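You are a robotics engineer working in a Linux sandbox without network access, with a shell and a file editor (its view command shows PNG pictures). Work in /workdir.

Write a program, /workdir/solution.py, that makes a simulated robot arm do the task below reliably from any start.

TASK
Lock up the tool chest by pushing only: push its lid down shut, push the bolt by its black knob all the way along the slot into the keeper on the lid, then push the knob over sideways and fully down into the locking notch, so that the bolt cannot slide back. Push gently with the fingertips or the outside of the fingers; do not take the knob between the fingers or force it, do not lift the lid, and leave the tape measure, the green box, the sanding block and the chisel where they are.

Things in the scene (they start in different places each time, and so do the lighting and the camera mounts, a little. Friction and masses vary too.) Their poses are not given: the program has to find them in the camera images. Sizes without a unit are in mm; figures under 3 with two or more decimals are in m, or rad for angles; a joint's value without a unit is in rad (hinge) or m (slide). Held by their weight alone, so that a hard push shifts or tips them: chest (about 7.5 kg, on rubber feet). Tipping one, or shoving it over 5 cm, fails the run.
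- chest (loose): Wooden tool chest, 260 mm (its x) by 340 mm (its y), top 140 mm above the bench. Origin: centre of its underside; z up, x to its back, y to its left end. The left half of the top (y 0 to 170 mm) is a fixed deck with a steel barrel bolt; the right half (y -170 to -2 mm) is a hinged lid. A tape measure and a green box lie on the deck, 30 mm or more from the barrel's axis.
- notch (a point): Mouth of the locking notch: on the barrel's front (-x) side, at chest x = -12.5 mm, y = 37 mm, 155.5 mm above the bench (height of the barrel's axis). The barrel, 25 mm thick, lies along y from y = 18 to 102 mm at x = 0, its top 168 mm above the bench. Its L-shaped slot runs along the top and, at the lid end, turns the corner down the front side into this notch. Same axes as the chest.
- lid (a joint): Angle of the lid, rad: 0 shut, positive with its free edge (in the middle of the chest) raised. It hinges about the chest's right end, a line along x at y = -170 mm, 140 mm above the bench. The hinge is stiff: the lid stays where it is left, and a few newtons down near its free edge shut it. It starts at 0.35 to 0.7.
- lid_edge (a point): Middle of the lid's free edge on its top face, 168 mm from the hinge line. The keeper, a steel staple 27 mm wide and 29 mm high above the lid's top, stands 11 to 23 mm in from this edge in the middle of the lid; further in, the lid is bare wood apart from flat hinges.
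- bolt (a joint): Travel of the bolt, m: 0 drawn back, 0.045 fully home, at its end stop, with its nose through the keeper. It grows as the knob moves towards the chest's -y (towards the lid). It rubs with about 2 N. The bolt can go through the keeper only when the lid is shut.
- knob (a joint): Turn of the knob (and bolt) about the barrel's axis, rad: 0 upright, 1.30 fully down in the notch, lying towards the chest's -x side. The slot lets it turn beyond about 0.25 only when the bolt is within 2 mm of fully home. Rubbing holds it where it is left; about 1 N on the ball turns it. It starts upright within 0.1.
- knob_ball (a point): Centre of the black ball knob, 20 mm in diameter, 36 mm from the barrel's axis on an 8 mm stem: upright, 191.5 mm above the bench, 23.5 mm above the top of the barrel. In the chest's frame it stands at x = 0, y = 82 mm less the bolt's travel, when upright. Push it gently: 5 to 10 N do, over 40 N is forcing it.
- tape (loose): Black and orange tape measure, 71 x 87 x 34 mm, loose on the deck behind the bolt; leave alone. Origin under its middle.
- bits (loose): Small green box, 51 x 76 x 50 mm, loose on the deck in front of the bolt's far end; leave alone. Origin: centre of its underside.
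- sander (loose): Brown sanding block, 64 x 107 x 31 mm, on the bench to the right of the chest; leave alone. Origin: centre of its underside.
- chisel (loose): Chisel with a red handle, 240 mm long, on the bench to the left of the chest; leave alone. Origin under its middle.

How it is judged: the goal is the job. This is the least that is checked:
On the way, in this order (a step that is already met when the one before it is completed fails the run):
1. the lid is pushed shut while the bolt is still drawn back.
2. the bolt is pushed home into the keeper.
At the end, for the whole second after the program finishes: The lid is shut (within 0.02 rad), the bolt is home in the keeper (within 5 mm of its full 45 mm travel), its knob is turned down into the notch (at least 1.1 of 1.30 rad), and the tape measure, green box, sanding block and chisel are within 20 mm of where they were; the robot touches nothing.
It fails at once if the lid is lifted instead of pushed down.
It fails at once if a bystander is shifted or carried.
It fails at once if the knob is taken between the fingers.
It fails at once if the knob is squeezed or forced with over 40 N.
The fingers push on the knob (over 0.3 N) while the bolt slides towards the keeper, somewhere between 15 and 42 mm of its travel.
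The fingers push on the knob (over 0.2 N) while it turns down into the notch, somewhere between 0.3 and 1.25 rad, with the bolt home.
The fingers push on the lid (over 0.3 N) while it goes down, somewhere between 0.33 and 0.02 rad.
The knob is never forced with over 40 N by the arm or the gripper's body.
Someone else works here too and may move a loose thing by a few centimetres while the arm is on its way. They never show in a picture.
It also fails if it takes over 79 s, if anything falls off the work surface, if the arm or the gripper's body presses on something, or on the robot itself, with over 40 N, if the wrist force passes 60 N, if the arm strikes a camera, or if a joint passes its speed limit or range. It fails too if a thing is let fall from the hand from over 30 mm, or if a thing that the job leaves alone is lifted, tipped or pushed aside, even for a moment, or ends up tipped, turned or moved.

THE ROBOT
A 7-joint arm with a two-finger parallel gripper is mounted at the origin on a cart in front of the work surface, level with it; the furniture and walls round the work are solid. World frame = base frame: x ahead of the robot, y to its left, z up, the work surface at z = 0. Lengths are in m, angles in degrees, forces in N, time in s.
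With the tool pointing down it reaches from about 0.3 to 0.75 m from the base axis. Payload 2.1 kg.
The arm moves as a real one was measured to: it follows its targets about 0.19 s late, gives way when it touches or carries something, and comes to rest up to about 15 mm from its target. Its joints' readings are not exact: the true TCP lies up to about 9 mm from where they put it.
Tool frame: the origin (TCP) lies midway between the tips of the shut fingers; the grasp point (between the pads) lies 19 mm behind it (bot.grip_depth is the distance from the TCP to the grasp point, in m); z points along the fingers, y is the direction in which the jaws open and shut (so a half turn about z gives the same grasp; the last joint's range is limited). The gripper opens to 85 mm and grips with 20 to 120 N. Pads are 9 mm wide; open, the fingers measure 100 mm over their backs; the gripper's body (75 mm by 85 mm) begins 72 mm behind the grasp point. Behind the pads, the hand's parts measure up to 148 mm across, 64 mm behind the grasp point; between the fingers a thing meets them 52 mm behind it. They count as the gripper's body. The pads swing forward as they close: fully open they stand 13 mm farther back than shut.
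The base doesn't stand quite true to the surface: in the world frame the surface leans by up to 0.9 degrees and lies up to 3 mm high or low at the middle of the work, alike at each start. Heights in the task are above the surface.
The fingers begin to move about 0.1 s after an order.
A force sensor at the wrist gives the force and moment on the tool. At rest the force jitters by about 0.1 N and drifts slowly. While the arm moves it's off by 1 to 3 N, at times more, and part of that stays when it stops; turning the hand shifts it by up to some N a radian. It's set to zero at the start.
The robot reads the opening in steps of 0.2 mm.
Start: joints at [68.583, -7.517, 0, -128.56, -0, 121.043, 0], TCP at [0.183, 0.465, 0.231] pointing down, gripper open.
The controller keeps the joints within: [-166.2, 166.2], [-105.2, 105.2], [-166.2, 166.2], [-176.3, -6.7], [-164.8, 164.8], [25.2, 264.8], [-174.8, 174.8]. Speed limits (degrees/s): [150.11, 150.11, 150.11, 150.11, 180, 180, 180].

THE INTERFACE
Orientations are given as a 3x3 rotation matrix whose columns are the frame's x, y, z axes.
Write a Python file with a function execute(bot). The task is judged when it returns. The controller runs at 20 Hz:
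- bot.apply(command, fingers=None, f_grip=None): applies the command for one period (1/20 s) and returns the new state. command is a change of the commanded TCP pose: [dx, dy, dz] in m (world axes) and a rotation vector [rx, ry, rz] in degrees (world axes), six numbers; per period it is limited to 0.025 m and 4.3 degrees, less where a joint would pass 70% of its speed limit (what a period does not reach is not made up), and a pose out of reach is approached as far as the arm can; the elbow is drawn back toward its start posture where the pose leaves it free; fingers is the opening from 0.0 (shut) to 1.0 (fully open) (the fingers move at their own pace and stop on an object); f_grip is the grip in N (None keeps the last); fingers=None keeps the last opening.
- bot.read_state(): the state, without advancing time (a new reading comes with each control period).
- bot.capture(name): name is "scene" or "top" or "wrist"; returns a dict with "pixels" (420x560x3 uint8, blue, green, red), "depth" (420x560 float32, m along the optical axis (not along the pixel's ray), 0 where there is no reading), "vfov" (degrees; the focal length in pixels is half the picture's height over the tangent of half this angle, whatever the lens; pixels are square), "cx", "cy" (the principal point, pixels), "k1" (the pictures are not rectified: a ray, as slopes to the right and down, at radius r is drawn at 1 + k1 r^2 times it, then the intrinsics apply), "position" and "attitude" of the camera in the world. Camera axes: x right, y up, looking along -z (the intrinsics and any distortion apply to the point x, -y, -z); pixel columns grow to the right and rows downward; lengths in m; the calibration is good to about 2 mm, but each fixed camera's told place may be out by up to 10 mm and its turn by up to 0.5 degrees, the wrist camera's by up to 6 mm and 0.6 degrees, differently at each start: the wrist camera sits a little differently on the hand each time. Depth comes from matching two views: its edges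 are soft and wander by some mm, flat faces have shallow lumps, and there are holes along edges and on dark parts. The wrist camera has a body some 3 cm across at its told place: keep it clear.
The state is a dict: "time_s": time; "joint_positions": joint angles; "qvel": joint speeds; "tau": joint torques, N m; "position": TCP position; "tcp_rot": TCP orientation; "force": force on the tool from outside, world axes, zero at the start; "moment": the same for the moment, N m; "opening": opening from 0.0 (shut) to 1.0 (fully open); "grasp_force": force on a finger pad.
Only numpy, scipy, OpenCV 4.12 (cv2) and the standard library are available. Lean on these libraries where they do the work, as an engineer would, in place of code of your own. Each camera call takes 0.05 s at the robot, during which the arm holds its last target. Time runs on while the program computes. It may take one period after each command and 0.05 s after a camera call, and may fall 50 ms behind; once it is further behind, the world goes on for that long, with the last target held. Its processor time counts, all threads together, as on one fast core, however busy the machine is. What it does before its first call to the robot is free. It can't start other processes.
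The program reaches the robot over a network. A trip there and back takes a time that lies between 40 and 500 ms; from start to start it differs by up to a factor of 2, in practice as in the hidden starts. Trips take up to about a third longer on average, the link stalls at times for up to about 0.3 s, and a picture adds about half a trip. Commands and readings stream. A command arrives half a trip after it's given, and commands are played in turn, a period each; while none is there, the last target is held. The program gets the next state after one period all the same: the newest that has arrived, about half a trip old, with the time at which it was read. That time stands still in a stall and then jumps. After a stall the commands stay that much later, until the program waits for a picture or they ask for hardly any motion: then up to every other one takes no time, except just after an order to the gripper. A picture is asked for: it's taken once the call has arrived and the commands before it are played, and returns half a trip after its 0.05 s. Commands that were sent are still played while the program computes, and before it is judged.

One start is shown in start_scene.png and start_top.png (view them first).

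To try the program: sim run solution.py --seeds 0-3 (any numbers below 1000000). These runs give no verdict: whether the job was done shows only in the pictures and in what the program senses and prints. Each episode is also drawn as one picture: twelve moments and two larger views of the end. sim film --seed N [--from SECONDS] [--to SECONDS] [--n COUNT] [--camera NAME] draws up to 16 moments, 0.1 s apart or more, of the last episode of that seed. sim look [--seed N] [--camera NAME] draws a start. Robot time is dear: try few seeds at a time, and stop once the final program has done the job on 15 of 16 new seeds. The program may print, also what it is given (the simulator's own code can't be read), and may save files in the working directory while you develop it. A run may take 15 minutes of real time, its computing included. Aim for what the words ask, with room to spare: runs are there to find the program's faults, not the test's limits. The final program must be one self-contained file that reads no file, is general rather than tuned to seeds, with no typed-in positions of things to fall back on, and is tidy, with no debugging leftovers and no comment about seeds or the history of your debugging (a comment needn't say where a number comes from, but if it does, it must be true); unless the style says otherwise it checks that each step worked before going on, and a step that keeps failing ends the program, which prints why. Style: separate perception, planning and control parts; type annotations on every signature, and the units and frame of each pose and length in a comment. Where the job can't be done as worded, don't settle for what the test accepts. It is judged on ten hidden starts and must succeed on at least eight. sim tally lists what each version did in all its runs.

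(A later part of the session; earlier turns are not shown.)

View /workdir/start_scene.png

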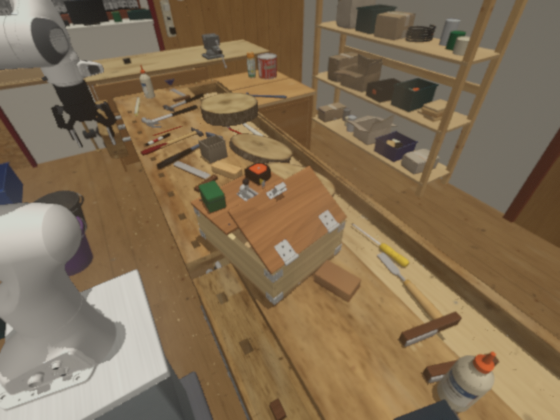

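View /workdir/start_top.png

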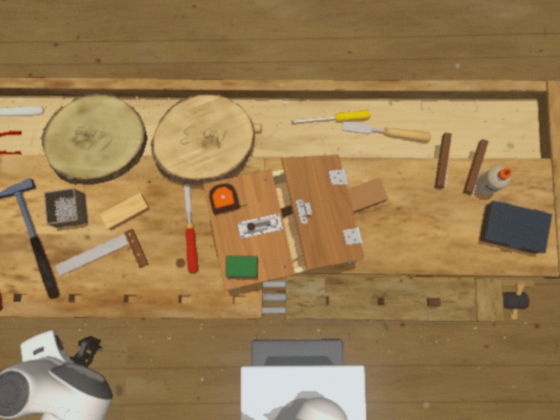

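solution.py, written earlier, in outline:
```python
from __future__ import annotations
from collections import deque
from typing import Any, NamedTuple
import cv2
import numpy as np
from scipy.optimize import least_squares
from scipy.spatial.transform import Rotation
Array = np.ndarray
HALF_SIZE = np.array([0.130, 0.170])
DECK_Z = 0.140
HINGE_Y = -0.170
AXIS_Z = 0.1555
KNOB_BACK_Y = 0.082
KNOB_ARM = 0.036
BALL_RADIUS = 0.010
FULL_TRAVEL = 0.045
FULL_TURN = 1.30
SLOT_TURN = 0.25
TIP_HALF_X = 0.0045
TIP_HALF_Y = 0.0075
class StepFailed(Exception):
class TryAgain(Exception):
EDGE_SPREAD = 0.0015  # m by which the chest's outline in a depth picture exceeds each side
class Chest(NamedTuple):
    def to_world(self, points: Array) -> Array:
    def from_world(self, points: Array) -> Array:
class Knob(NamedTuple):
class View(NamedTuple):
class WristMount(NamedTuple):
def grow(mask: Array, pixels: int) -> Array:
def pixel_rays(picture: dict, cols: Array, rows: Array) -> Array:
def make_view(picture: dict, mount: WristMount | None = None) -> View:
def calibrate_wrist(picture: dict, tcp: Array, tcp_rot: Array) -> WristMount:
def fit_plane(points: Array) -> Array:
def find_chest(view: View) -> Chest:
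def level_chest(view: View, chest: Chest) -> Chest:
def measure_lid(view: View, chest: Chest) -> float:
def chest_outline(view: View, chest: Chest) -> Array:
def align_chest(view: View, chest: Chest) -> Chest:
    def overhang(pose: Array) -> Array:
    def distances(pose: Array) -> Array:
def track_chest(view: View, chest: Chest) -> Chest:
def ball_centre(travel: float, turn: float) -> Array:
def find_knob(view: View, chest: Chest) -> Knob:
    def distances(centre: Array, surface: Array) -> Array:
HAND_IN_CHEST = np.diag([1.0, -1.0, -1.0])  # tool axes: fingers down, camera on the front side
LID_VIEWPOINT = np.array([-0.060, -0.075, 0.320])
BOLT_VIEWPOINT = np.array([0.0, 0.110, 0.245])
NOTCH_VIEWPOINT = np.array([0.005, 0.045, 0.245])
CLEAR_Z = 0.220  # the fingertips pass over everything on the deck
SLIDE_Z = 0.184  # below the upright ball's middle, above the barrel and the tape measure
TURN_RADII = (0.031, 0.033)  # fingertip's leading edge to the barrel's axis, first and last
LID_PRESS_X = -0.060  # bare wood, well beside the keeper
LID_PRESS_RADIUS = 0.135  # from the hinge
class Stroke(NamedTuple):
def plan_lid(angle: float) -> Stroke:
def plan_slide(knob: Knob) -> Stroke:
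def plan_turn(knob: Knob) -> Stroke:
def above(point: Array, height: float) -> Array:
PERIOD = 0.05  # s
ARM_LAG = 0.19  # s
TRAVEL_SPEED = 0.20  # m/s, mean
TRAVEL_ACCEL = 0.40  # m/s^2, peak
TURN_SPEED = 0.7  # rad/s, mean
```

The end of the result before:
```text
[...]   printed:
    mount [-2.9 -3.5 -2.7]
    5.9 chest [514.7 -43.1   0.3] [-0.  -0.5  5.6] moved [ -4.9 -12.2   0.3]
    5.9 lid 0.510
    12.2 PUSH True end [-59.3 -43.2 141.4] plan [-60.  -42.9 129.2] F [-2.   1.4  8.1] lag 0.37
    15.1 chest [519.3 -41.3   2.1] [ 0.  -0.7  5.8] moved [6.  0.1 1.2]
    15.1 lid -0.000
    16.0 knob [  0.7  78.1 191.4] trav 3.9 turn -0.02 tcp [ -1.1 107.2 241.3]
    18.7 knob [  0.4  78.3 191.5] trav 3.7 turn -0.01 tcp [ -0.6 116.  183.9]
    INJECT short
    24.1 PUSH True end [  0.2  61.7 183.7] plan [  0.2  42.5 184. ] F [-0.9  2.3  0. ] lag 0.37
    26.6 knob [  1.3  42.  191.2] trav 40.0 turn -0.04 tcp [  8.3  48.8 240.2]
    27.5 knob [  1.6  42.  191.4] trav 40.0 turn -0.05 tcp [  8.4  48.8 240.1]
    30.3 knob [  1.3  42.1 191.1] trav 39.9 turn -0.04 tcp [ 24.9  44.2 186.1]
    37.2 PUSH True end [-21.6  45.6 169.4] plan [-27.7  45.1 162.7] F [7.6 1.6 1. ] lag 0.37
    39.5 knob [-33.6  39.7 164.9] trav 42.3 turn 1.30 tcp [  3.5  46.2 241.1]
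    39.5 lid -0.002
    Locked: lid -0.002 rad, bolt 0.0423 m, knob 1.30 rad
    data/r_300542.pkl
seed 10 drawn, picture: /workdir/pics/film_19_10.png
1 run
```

```bash
cd /workdir; sed -n '/^# Planning/,$p' solution.py; awk 'length>100' solution.py; cat > t4.py <<'E'
import solution as S, numpy as np, pickle, glob, cv2
np.set_printoptions(precision=1,suppress=True,linewidth=200)
for f in sorted(glob.glob('data/r_*')):
    D=pickle.load(open(f,'rb')); P=[p for p in D['pics'] if p[0]=='wrist']; m=S.calibrate_wrist(P[0][1],P[0][2]['position'],P[0][2]['tcp_rot']); out=[]
    for p in (P[0],P[-1]):
        v=S.make_view(p[1],m); c=S.track_chest(v,S.Chest(*D['chests'][0])); X=c.from_world(v.points)*1000
        x,y,z=np.moveaxis(X,-1,0); ok=v.valid&(y>25)&(y<190)&(abs(x)<150); op=lambda k:cv2.morphologyEx(np.uint8(k),cv2.MORPH_OPEN,np.ones((3,3)))>0
        g=X[op(ok&(x<-45)&(abs(z-190)<4))]; t=X[op(ok&(x>25)&(abs(z-173)<4))]
        out.append(np.r_[np.percentile(g[:,0],99),np.percentile(g[:,1],1),np.percentile(t[:,:2],1,axis=0) if len(t) else [0,0]])
    print(f,*out)
E
python3 t4.py
```

```text
# Planning: every position is the TCP's, in m, in the chest frame
# ======================================================================================

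HAND_IN_CHEST = np.diag([1.0, -1.0, -1.0])  # tool axes: fingers down, camera on the front side
LID_VIEWPOINT = np.array([-0.060, -0.075, 0.320])
BOLT_VIEWPOINT = np.array([0.0, 0.110, 0.245])
NOTCH_VIEWPOINT = np.array([0.005, 0.045, 0.245])
CLEAR_Z = 0.220  # the fingertips pass over everything on the deck
SLIDE_Z = 0.184  # below the upright ball's middle, above the barrel and the tape measure
TURN_RADII = (0.031, 0.033)  # fingertip's leading edge to the barrel's axis, first and last
LID_PRESS_X = -0.060  # bare wood, well beside the keeper
LID_PRESS_RADIUS = 0.135  # from the hinge


class Stroke(NamedTuple):
    """A push along a path (m, chest frame) at a speed (m/s).

    It ends at the path's end, at stop_force (N) within the last stop_zone (m) of the path, where
    a hard stop is expected, or at max_force (N) anywhere.
    """
    path: Array
    speed: float
    stop_zone: float
    stop_force: float
    max_force: float


def plan_lid(angle: float) -> Stroke:
    """Follow one spot of the lid along its arc, from above its angle (rad) to just past shut."""
    angles = np.linspace(angle + 0.12, -0.08, 16)
    path = np.column_stack([np.full_like(angles, LID_PRESS_X),
                            HINGE_Y + LID_PRESS_RADIUS * np.cos(angles) - TIP_HALF_Y,
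                            DECK_Z + LID_PRESS_RADIUS * np.sin(angles)])
    return Stroke(path, speed=0.028, stop_zone=0.016, stop_force=7.5, max_force=15.0)


def plan_slide(knob: Knob) -> Stroke:
    """Push the ball along the slot to the end stop with the back of one finger."""
    reach = BALL_RADIUS + TIP_HALF_Y
    path = np.array([[knob.ball[0], knob.ball[1] + reach + 0.020, SLIDE_Z],
                     [knob.ball[0] / 2, KNOB_BACK_Y - FULL_TRAVEL + reach - 0.012, SLIDE_Z]])
    return Stroke(path, speed=0.014, stop_zone=0.015, stop_force=5.5, max_force=10.0)


def plan_turn(knob: Knob) -> Stroke:
    """Push the ball over from the back and on down to the bottom of the notch.

    The fingertip's leading edge runs in level, then turns with the ball about the barrel's axis,
    inside the ball's own circle so that it cannot ride over it. The hand keeps a little to the
    ball's left, so that one finger alone meets it and a glancing touch drives the bolt home.
    """
    y = knob.ball[1] + 0.003
    angles = np.linspace(0.0, FULL_TURN + 0.05, 20)
    radii = np.linspace(*TURN_RADII, len(angles))
    arc = np.column_stack([TIP_HALF_X - radii * np.sin(angles), np.full_like(angles, y),
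                           AXIS_Z + radii * np.cos(angles)])
    start = [max(knob.ball[0], -0.010) + BALL_RADIUS + TIP_HALF_X + 0.010, y, arc[0, 2]]
    return Stroke(np.vstack([start, arc]), speed=0.012, stop_zone=0.014, stop_force=4.5,
                  max_force=8.0)


def above(point: Array, height: float) -> Array:
    """The point, raised to the height if it is lower (m, chest frame)."""
    return np.array([point[0], point[1], max(point[2], height)])


# ======================================================================================
# Control: every position is in m, in the world frame
# ======================================================================================

PERIOD = 0.05  # s
ARM_LAG = 0.19  # s
TRAVEL_SPEED = 0.20  # m/s, mean
TRAVEL_ACCEL = 0.40  # m/s^2, peak
TURN_SPEED = 0.7  # rad/s, mean
CREEP_SPEED = 0.010  # m/s, into a hard stop
MAX_TRIM = 0.018  # m
BUMP_FORCE = 10.0  # N
DEADLINE = 75.0  # s; leaves time to lift the hand clear


class Polyline:
    """A path through points (m), addressed by the distance (m) along it."""

    def __init__(self, points: Array) -> None:
        legs = np.diff(points, axis=0)
        self.corners = points[:-1]
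        self.spans = np.maximum(np.linalg.norm(legs, axis=1), 1e-9)
        self.headings = legs / self.spans[:, None]
        self.starts = np.cumsum(self.spans) - self.spans
        self.length = float(self.spans.sum())

    def at(self, distance: float) -> tuple[Array, Array]:
        """Point (m) and unit heading at a distance; the last leg runs on past the end."""
        leg = max(int(np.searchsorted(self.starts, distance)) - 1, 0)
        heading = self.headings[leg]
        return self.corners[leg] + (distance - self.starts[leg]) * heading, heading

    def progress(self, point: Array) -> float:
        """Distance (m) along the path of the place nearest to the point (m)."""
        along = np.clip(((point - self.corners) * self.headings).sum(axis=1), 0.0, self.spans)
        gaps = np.linalg.norm(self.corners + along[:, None] * self.headings - point, axis=1)
        leg = np.argmin(gaps)
        return float(self.starts[leg] + along[leg])


class Arm:
    """Moves the shut hand, trimming out the friction and sag that keep it off its target."""

    def __init__(self, bot: Any) -> None:
        self.bot = bot
        self.state = bot.read_state()
        self.goal = self.position.copy()  # where the TCP should be
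        self.trim = np.zeros(3)  # added to the goal to make the TCP get there
        self.sent = self.position.copy()  # the commanded TCP position
        self.rotation = self.state["tcp_rot"].copy()  # the commanded tool axes
        self.forces = deque([self.state["force"]], maxlen=3)
        self.lag = 2 * ARM_LAG  # s from a command to the reading of its effect
        self.deadline = DEADLINE  # s

    @property
    def position(self) -> Array:
        """The newest reading of the TCP's position (m, world)."""
        return self.state["position"]

    @property
    def force(self) -> Array:
        """The smoothed force on the tool (N, world axes)."""
        return np.mean(self.forces, axis=0)

    def step(self, error: Array | None = None, rotation: Array | None = None) -> None:
        """Command the goal for one period, integrating a position error (m) into the trim."""
        if self.state["time_s"] > self.deadline:
            raise StepFailed("the time is up")
        if error is not None:
            change = 0.8 / self.lag * PERIOD * np.clip(error, -0.006, 0.006)
            self.trim = np.clip(self.trim + change, -MAX_TRIM, MAX_TRIM)
        rotation = self.rotation if rotation is None else rotation
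        target = self.goal + self.trim
        turn = Rotation.from_matrix(rotation @ self.rotation.T).as_rotvec(degrees=True)
        self.state = self.bot.apply(np.concatenate([target - self.sent, turn]), 0.0, 20.0)
        self.sent, self.rotation = target, rotation
        self.forces.append(self.state["force"])

    def pause(self, seconds: float) -> None:
        """Hold the present command."""
        for _ in range(round(seconds / PERIOD)):
            self.step()

    def travel(self, waypoints: Array, rotation: Array | None = None,
               guarded: bool = False) -> None:
        """Move smoothly through free space by waypoints (m) to the tool axes, fading the trim."""
        path = Polyline(np.vstack([self.goal, waypoints]))
        first, trim, rest_force = self.rotation, self.trim, self.force
        last = first if rotation is None else rotation
        turn = Rotation.from_matrix(last @ first.T).as_rotvec()
        seconds = max(path.length / TRAVEL_SPEED, np.linalg.norm(turn) / TURN_SPEED,
                      np.pi * np.sqrt(path.length / (2 * TRAVEL_ACCEL)))
        count = int(np.ceil(seconds * (1.3 if guarded else 1.0) / PERIOD))
        for share in (1 - np.cos(np.pi * np.arange(1, count + 1) / count)) / 2:
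            self.goal, self.trim = path.at(share * path.length)[0], (1 - share) * trim
            self.step(rotation=Rotation.from_rotvec(share * turn).as_matrix() @ first)
            if guarded and np.linalg.norm(self.force - rest_force) > BUMP_FORCE:
                raise TryAgain("the hand met something on its way in")

    def settle(self, tolerance: float, seconds: float) -> None:
        """Trim until the TCP is within the tolerance (m) of the goal or the time is up."""
        self.pause(self.lag)
        for _ in range(round(seconds / PERIOD)):
            error = self.goal - self.position
            if np.linalg.norm(error) < tolerance:
                return
            self.step(error)

    def push(self, stroke: Stroke, chest: Chest) -> bool:
        """Make the stroke from free space, trimming across its path; True if a force ended it."""
        rest_force = self.force
        path = Polyline(chest.to_world(stroke.path))
        ordered = 0.0  # m along the path
        while True:
            reached = path.progress(self.position)
            left = path.length - reached
            nearest, heading = path.at(reached)
            load = self.force - rest_force
            if np.linalg.norm(load) > stroke.max_force or (
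                    left < stroke.stop_zone and -load @ heading > stroke.stop_force):
                return True
            if left < 1e-4:
                return False
            if ordered - reached > 0.08:
                raise TryAgain("the arm does not follow its commands")
            slowing = left < stroke.stop_zone + stroke.speed * self.lag
            ordered += PERIOD * (CREEP_SPEED if slowing else stroke.speed)
            error = nearest - self.position
            self.goal = nearest + (ordered - reached) * heading
            self.step(error - (error @ heading) * heading)

    def ease_off(self) -> None:
        """Take the load off by drawing the goal back to where the TCP is."""
        for goal in np.linspace(self.goal, self.position, 7)[1:]:
            self.goal = goal
            self.step()


# ======================================================================================
# The job
# ======================================================================================

ATTEMPTS = 4
LID_SHUT = 0.015  # rad
BOLT_HOME = FULL_TRAVEL - 0.004  # m
IN_NOTCH = SLOT_TURN + 0.15  # rad; a turn that only a bolt at home allows
KNOB_DOWN = 1.24  # rad


class Job:
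    """Looks, pushes and checks; each step raises TryAgain unless it is seen to have worked."""

    def __init__(self, bot: Any) -> None:
        self.bot = bot
        self.arm = Arm(bot)
        self.chest: Chest | None = None
        self.mount: WristMount | None = None

    def go_to(self, viewpoint: Array) -> None:
        """Rise clear, cross to the viewpoint (m, chest frame) and come to rest."""
        here = self.chest.from_world(self.arm.goal)
        route = np.array([above(here, viewpoint[2] - 0.015), viewpoint])
        self.arm.travel(self.chest.to_world(route), self.chest.axes @ HAND_IN_CHEST)
        self.arm.pause(2 * ARM_LAG)

    def look_from(self, viewpoint: Array) -> View:
        """Take a wrist view from the viewpoint (m, chest frame) and update the chest's pose."""
        self.go_to(viewpoint)
        if self.mount is None:
            self.arm.pause(0.5)
        picture = self.bot.capture("wrist")
        if self.mount is None:
            state = self.bot.read_state()
            self.mount = calibrate_wrist(picture, state["position"], state["tcp_rot"])
        view = make_view(picture, self.mount)
        self.chest = track_chest(view, self.chest)
        return view

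    def approach(self, stroke: Stroke, tolerance: float) -> View:
        """Come down to the stroke's start, to a tolerance (m), and take a last wrist view."""
        start = stroke.path[0]
        self.arm.travel(self.chest.to_world(np.array([above(start, CLEAR_Z), start])), guarded=True)
        self.arm.settle(tolerance, 1.2)
        return make_view(self.bot.capture("wrist"), self.mount)

    def approach_knob(self, stroke: Stroke, knob: Knob) -> Knob:
        """Come down beside the knob and measure it again from there."""
        seen = find_knob(self.approach(stroke, 0.0015), self.chest)
        if np.linalg.norm(seen.ball - knob.ball) > 0.005:
            raise TryAgain("the knob moved while the hand was on its way")
        return seen

    def back_off(self, offset: Array) -> None:
        """Unload the fingertips and draw them back by an offset (m, chest axes)."""
        self.arm.ease_off()
        self.arm.travel(self.arm.goal + self.chest.axes @ offset)

    def withdraw(self) -> None:
        """Lift the hand straight up, clear of the chest, whatever the time."""
        self.arm.deadline = np.inf
        if self.chest is not None:
            self.go_to(above(self.chest.from_world(self.arm.position), LID_VIEWPOINT[2]))

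    def locate_chest(self) -> None:
        """Find the chest from overhead, and time the network by the picture's delay."""
        self.arm.pause(0.2)
        delays = []  # s; each is the exposure and one and a half trips
        for _ in range(3):
            asked = self.bot.read_state()["time_s"]
            picture = self.bot.capture("top")
            delays.append(self.bot.read_state()["time_s"] - asked)
        self.arm.lag = ARM_LAG + PERIOD + np.clip((np.median(delays) - PERIOD) / 1.5, 0.1, 0.6)
        self.chest = find_chest(make_view(picture))

    def shut_lid(self) -> None:
        """Press the lid down and check that it lies flush with the deck."""
        view = self.look_from(LID_VIEWPOINT)
        stroke = plan_lid(measure_lid(view, self.chest))
        view = self.approach(stroke, 0.006)
        self.chest = track_chest(view, self.chest)
        if np.linalg.norm(self.chest.to_world(stroke.path[0]) - self.arm.goal) > 0.008:
            raise TryAgain("the chest moved while the hand was on its way")
        self.arm.push(stroke, self.chest)
        self.arm.ease_off()
        angle = measure_lid(self.look_from(BOLT_VIEWPOINT), self.chest)
        if angle > LID_SHUT:
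            raise TryAgain(f"the lid is still open by {angle:.3f} rad")

    def slide_bolt(self) -> None:
        """Push the bolt to its end stop and check where the knob stands."""
        knob = find_knob(self.look_from(BOLT_VIEWPOINT), self.chest)
        knob = self.approach_knob(plan_slide(knob), knob)
        stopped = self.arm.push(plan_slide(knob), self.chest)
        self.back_off(np.array([0.0, 0.010, 0.0]))
        knob = find_knob(self.look_from(NOTCH_VIEWPOINT), self.chest)
        if knob.travel < BOLT_HOME or not (stopped or knob.turn > IN_NOTCH):
            raise TryAgain(f"the bolt is not at its end stop (travel {knob.travel:.4f} m)")

    def turn_knob(self) -> None:
        """Push the knob over into the notch and check that the chest is locked."""
        knob = find_knob(self.look_from(NOTCH_VIEWPOINT), self.chest)
        knob = self.approach_knob(plan_turn(knob), knob)
        stopped = self.arm.push(plan_turn(knob), self.chest)
        self.back_off(np.array([0.006, 0.0, 0.006]))
        view = self.look_from(NOTCH_VIEWPOINT)
        knob, angle = find_knob(view, self.chest), measure_lid(view, self.chest)
        if knob.turn < IN_NOTCH and (stopped or knob.travel < BOLT_HOME):
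            self.slide_bolt()
            raise TryAgain("the knob would not enter the notch, so the bolt was pushed again")
        found = f"lid {angle:.3f} rad, bolt {knob.travel:.4f} m, knob {knob.turn:.2f} rad"
        if knob.turn < KNOB_DOWN or knob.travel < BOLT_HOME or angle > LID_SHUT:
            raise TryAgain(f"the chest is not locked: {found}")
        print(f"Locked: {found}")

    def run(self) -> None:
        """Do the steps in order, giving each a few attempts."""
        for step in (self.locate_chest, self.shut_lid, self.slide_bolt, self.turn_knob):
            for _ in range(ATTEMPTS):
                try:
                    step()
                    break
                except TryAgain as reason:
                    print(f"{step.__name__}: {reason}")
            else:
                raise StepFailed(f"{step.__name__} failed {ATTEMPTS} times")


def execute(bot: Any) -> None:
    """Lock the chest, or stop clear of it and print why."""
    job = Job(bot)
    try:
        job.run()
    except StepFailed as reason:
        print(f"Stopped: {reason}")
        job.withdraw()
data/r_286410.pkl [-69.2  81.   59.7  93.6] [-67.4  83.2  59.4  95.5]
data/r_287627.pkl [-66.3  81.8  60.2 117.8] [-65.   82.1  58.8  93.9]
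data/r_287761.pkl [-66.8  80.1  52.5  96.4] [-65.9  82.2  51.3  95.8]
data/r_293638.pkl [-61.4  77.3  60.   98. ] [-61.3  78.9  60.2  98. ]
data/r_298719.pkl [-67.   83.8  56.1 101.8] [-64.2  84.1  56.7 101.2]
data/r_300542.pkl [-60.8  82.9  55.7  99.4] [-58.5  83.6  56.  100.3]
data/r_308941.pkl [-66.8  78.2  55.2  95.3] [-64.8  79.   55.8  94.2]
data/r_309256.pkl [-70.5  78.4  56.5  97.5] [-67.7  79.6  57.4  98. ]
data/r_311952.pkl [-57.4  82.8  53.  119.7] [-57.1  83.7  53.   90.9]
data/r_313504.pkl [-65.1  79.   53.7  97. ] [-63.1  80.   54.   97.2]
data/r_314112.pkl [-69.1  84.7  58.4  98.6] [-67.1  86.2  59.3  97.9]
```

```bash
cd /workdir; cat > t5.py <<'E'
import solution as S, numpy as np, pickle, cv2
rows=[]
for n in (287627,311952):
    D=pickle.load(open('data/r_%d.pkl'%n,'rb')); P=[p for p in D['pics'] if p[0]=='wrist']
    v=S.make_view(D['pics'][0][1]); X=S.find_chest(v).from_world(v.points)*1000; x,y,z=np.moveaxis(X,-1,0)
    k=v.valid&(x>30)&(x<140)&(y>25)&(y<180); k&=z>np.percentile(z[k&(z>120)],30)+25
    print('tape near sides in the first overhead picture',np.percentile(X[k][:,:2],1,axis=0))
    rows.append(np.hstack([P[i][1]['pixels'] for i in (0,2,-1)]))
cv2.imwrite('v.png',np.vstack(rows))
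E
python3 t5.py; sim run solution.py --seeds 100-107
```

View /workdir/v.png

```text
tape near sides in the first overhead picture [50.52787367 89.73315801]
tape near sides in the first overhead picture [50.00572464 94.56785081]
seed 100: ran (41.5 s, 0.06 s of it while the program computed)
  peaks (forces smoothed over 0.04 s; joint_speed as a share of its limit): {'wrist_N': 10.53, 'joint_speed': 0.18}
  printed:
    Locked: lid -0.002 rad, bolt 0.0449 m, knob 1.31 rad
seed 101: ran (42.65 s, 0.06 s of it while the program computed)
  peaks (forces smoothed over 0.04 s; joint_speed as a share of its limit): {'wrist_N': 12.19, 'joint_speed': 0.19}
  printed:
    Locked: lid -0.001 rad, bolt 0.0444 m, knob 1.31 rad
seed 102: ran (43.46 s, 0.05 s of it while the program computed)
  peaks (forces smoothed over 0.04 s; joint_speed as a share of its limit): {'wrist_N': 11.81, 'joint_speed': 0.2}
  printed:
    Locked: lid -0.003 rad, bolt 0.0422 m, knob 1.30 rad
seed 103: ran (41.52 s, 0.07 s of it while the program computed)
  peaks (forces smoothed over 0.04 s; joint_speed as a share of its limit): {'wrist_N': 11.23, 'joint_speed': 0.19}
  printed:
    Locked: lid -0.001 rad, bolt 0.0443 m, knob 1.30 rad
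seed 104: ran (42.74 s, 0.07 s of it while the program computed)
  peaks (forces smoothed over 0.04 s; joint_speed as a share of its limit): {'wrist_N': 11.32, 'joint_speed': 0.2}
  printed:
    Locked: lid -0.000 rad, bolt 0.0442 m, knob 1.30 rad
seed 105: ran (42.89 s, 0.05 s of it while the program computed)
  peaks (forces smoothed over 0.04 s; joint_speed as a share of its limit): {'wrist_N': 8.68, 'joint_speed': 0.2}
  printed:
    Locked: lid -0.001 rad, bolt 0.0444 m, knob 1.31 rad
seed 106: ran (44.37 s, 0.05 s of it while the program computed)
  peaks (forces smoothed over 0.04 s; joint_speed as a share of its limit): {'wrist_N': 11.23, 'joint_speed': 0.22}
  printed:
    Locked: lid -0.001 rad, bolt 0.0445 m, knob 1.31 rad
seed 107: ran (41.17 s, 0.05 s of it while the program computed)
  peaks (forces smoothed over 0.04 s; joint_speed as a share of its limit): {'wrist_N': 10.6, 'joint_speed': 0.19}
  printed:
    Locked: lid -0.002 rad, bolt 0.0444 m, knob 1.30 rad
seed 100 drawn, picture: /workdir/pics/film_27_100.png
seed 101 drawn, picture: /workdir/pics/film_27_101.png
seed 102 drawn, picture: /workdir/pics/film_27_102.png
seed 103 drawn, picture: /workdir/pics/film_27_103.png
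seed 104 drawn, picture: /workdir/pics/film_27_104.png
seed 105 drawn, picture: /workdir/pics/film_27_105.png
seed 106 drawn, picture: /workdir/pics/film_27_106.png
seed 107 drawn, picture: /workdir/pics/film_27_107.png
8 run
```

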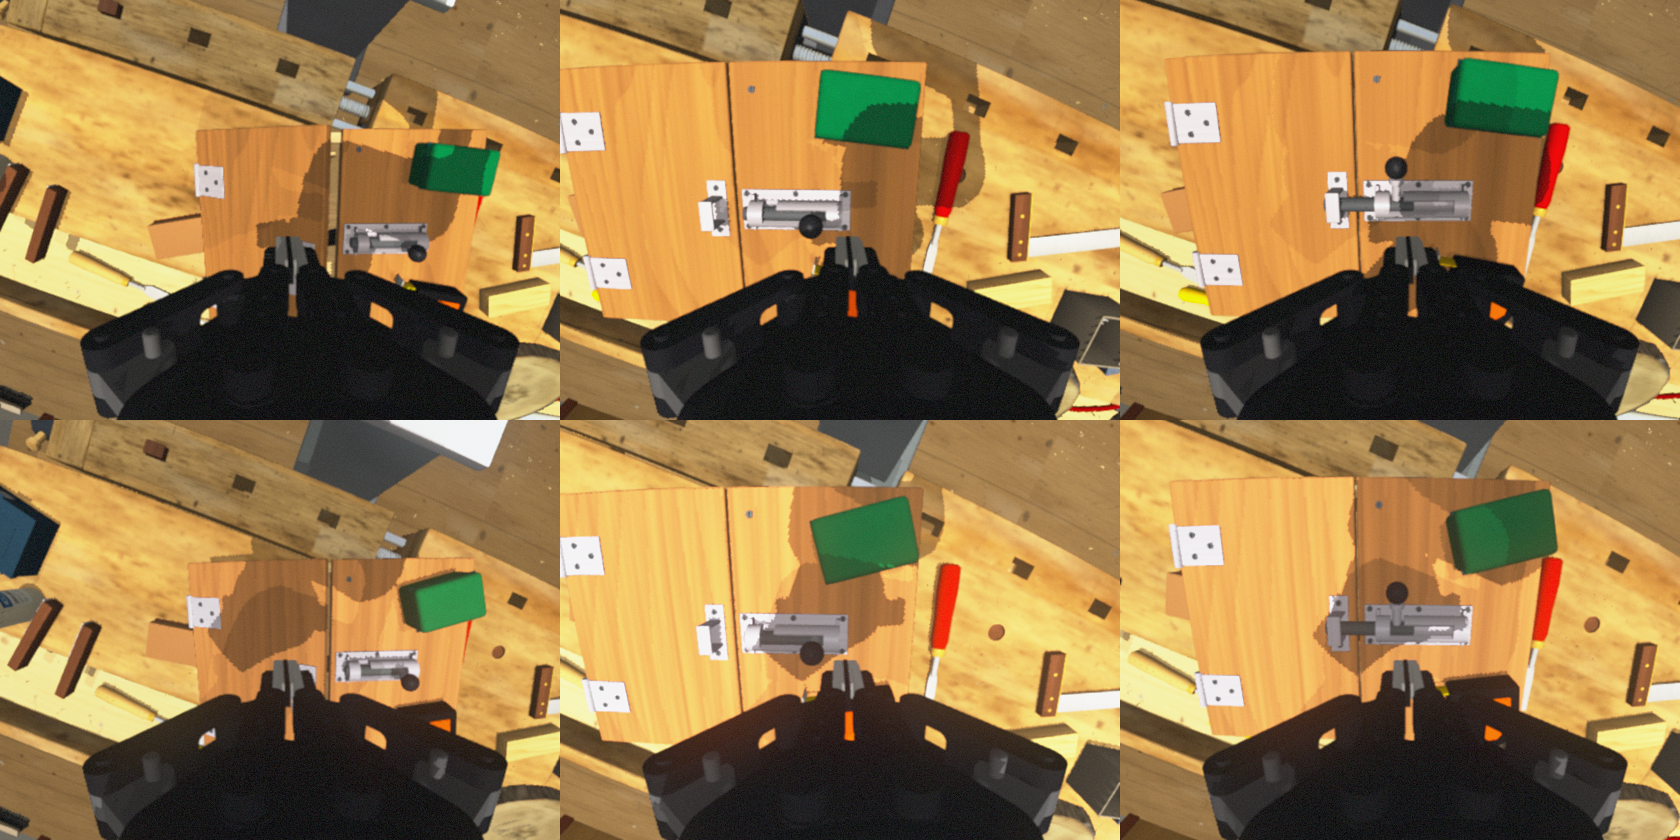

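```bash
cd /workdir; sim run solution.py --seeds 108-115; sim tally; python3 - <<'E'
import cv2,glob,numpy as np
t=[]
for s in range(100,116):
    im=cv2.imread(sorted(glob.glob('pics/film_*_%d.png'%s))[-1])
    a=np.vstack([cv2.resize(im[y+70:y+190,x+95:x+215],(150,150)) for x,y in((0,0),(900,450))])
    t.append(np.hstack([a,im[710:1010,180:520]]))
cv2.imwrite('v.png',np.vstack([np.hstack(t[i:i+4]) for i in range(0,16,4)]))
E
```

View /workdir/v.png

```text
seed 108: ran (41.72 s)
  peaks (forces smoothed over 0.04 s; joint_speed as a share of its limit): {'wrist_N': 11.01, 'joint_speed': 0.18}
  printed:
    Locked: lid -0.002 rad, bolt 0.0441 m, knob 1.31 rad
seed 109: ran (40.61 s, 0.05 s of it while the program computed)
  peaks (forces smoothed over 0.04 s; joint_speed as a share of its limit): {'wrist_N': 11.63, 'joint_speed': 0.19}
  printed:
    Locked: lid -0.001 rad, bolt 0.0441 m, knob 1.30 rad
seed 110: ran (40.52 s)
  peaks (forces smoothed over 0.04 s; joint_speed as a share of its limit): {'wrist_N': 11.16, 'joint_speed': 0.19}
  printed:
    Locked: lid -0.001 rad, bolt 0.0440 m, knob 1.30 rad
seed 111: ran (42.49 s, 0.05 s of it while the program computed)
  peaks (forces smoothed over 0.04 s; joint_speed as a share of its limit): {'wrist_N': 11.07, 'joint_speed': 0.2}
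  printed:
    Locked: lid -0.000 rad, bolt 0.0443 m, knob 1.30 rad
seed 112: ran (44.02 s, 0.06 s of it while the program computed)
  peaks (forces smoothed over 0.04 s; joint_speed as a share of its limit): {'wrist_N': 11.46, 'joint_speed': 0.21}
  printed:
    Locked: lid -0.001 rad, bolt 0.0445 m, knob 1.30 rad
seed 113: ran (42.37 s, 0.05 s of it while the program computed)
  peaks (forces smoothed over 0.04 s; joint_speed as a share of its limit): {'wrist_N': 12.39, 'joint_speed': 0.2}
  printed:
    Locked: lid -0.001 rad, bolt 0.0441 m, knob 1.30 rad
seed 114: ran (40.82 s, 0.05 s of it while the program computed)
  peaks (forces smoothed over 0.04 s; joint_speed as a share of its limit): {'wrist_N': 10.16, 'joint_speed': 0.2}
  printed:
    Locked: lid -0.001 rad, bolt 0.0439 m, knob 1.30 rad
seed 115: ran (41.17 s, 0.05 s of it while the program computed)
  peaks (forces smoothed over 0.04 s; joint_speed as a share of its limit): {'wrist_N': 11.37, 'joint_speed': 0.18}
  printed:
    Locked: lid -0.002 rad, bolt 0.0446 m, knob 1.29 rad
seed 108 drawn, picture: /workdir/pics/film_35_108.png
seed 109 drawn, picture: /workdir/pics/film_35_109.png
seed 110 drawn, picture: /workdir/pics/film_35_110.png
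seed 111 drawn, picture: /workdir/pics/film_35_111.png
seed 112 drawn, picture: /workdir/pics/film_35_112.png
seed 113 drawn, picture: /workdir/pics/film_35_113.png
seed 114 drawn, picture: /workdir/pics/film_35_114.png
seed 115 drawn, picture: /workdir/pics/film_35_115.png
8 run
version 1, cap.py: 4 runs, on seeds 0-3; peak wrist force 0 N, highest fall 0 mm, largest shift of a thing to be left alone 0 mm
version 2, ex.py: 2 runs, on seeds 2-3; peak wrist force 1 N, highest fall 0 mm, largest shift of a thing to be left alone 0 mm
version 3, dbg.py: 3 runs, on seeds 0-2; peak wrist force 14 N, highest fall 0 mm, largest shift of a thing to be left alone 0 mm
version 4, dbg.py: 4 runs, on seeds 3-6; peak wrist force 15 N, highest fall 0 mm, largest shift of a thing to be left alone 0 mm
version 5, dbg.py: 4 runs, on seeds 5-8; peak wrist force 15 N, highest fall 0 mm, largest shift of a thing to be left alone 0 mm
version 6, i0.py: 1 runs, on seeds 9; peak wrist force 16 N, highest fall 0 mm, largest shift of a thing to be left alone 0 mm
version 7, i1.py: 1 runs, on seeds 10; peak wrist force 11 N, highest fall 0 mm, largest shift of a thing to be left alone 0 mm
version 8, solution.py as it stands: 16 runs, on seeds 100-115; peak wrist force 12 N, highest fall 0 mm, largest shift of a thing to be left alone 0 mm
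```

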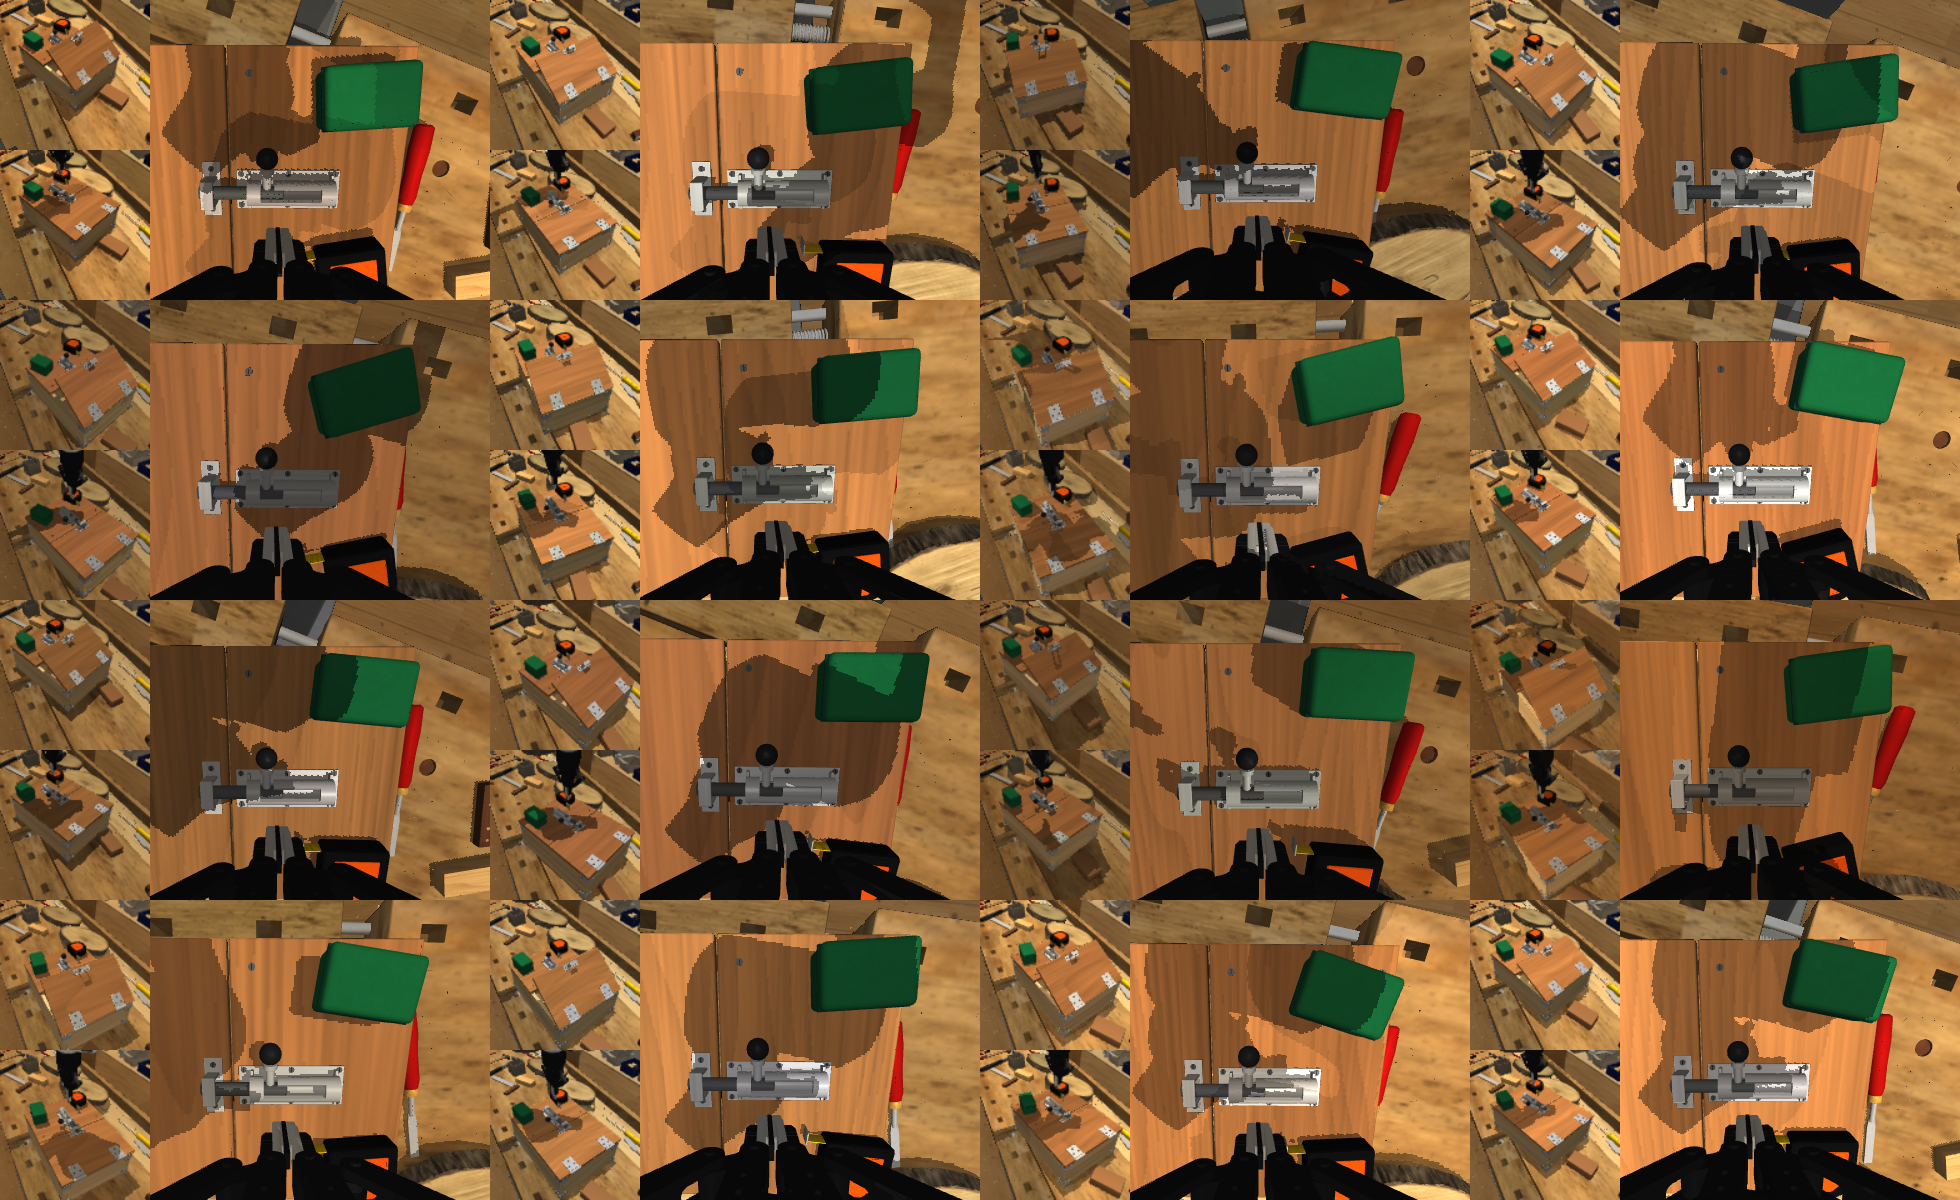

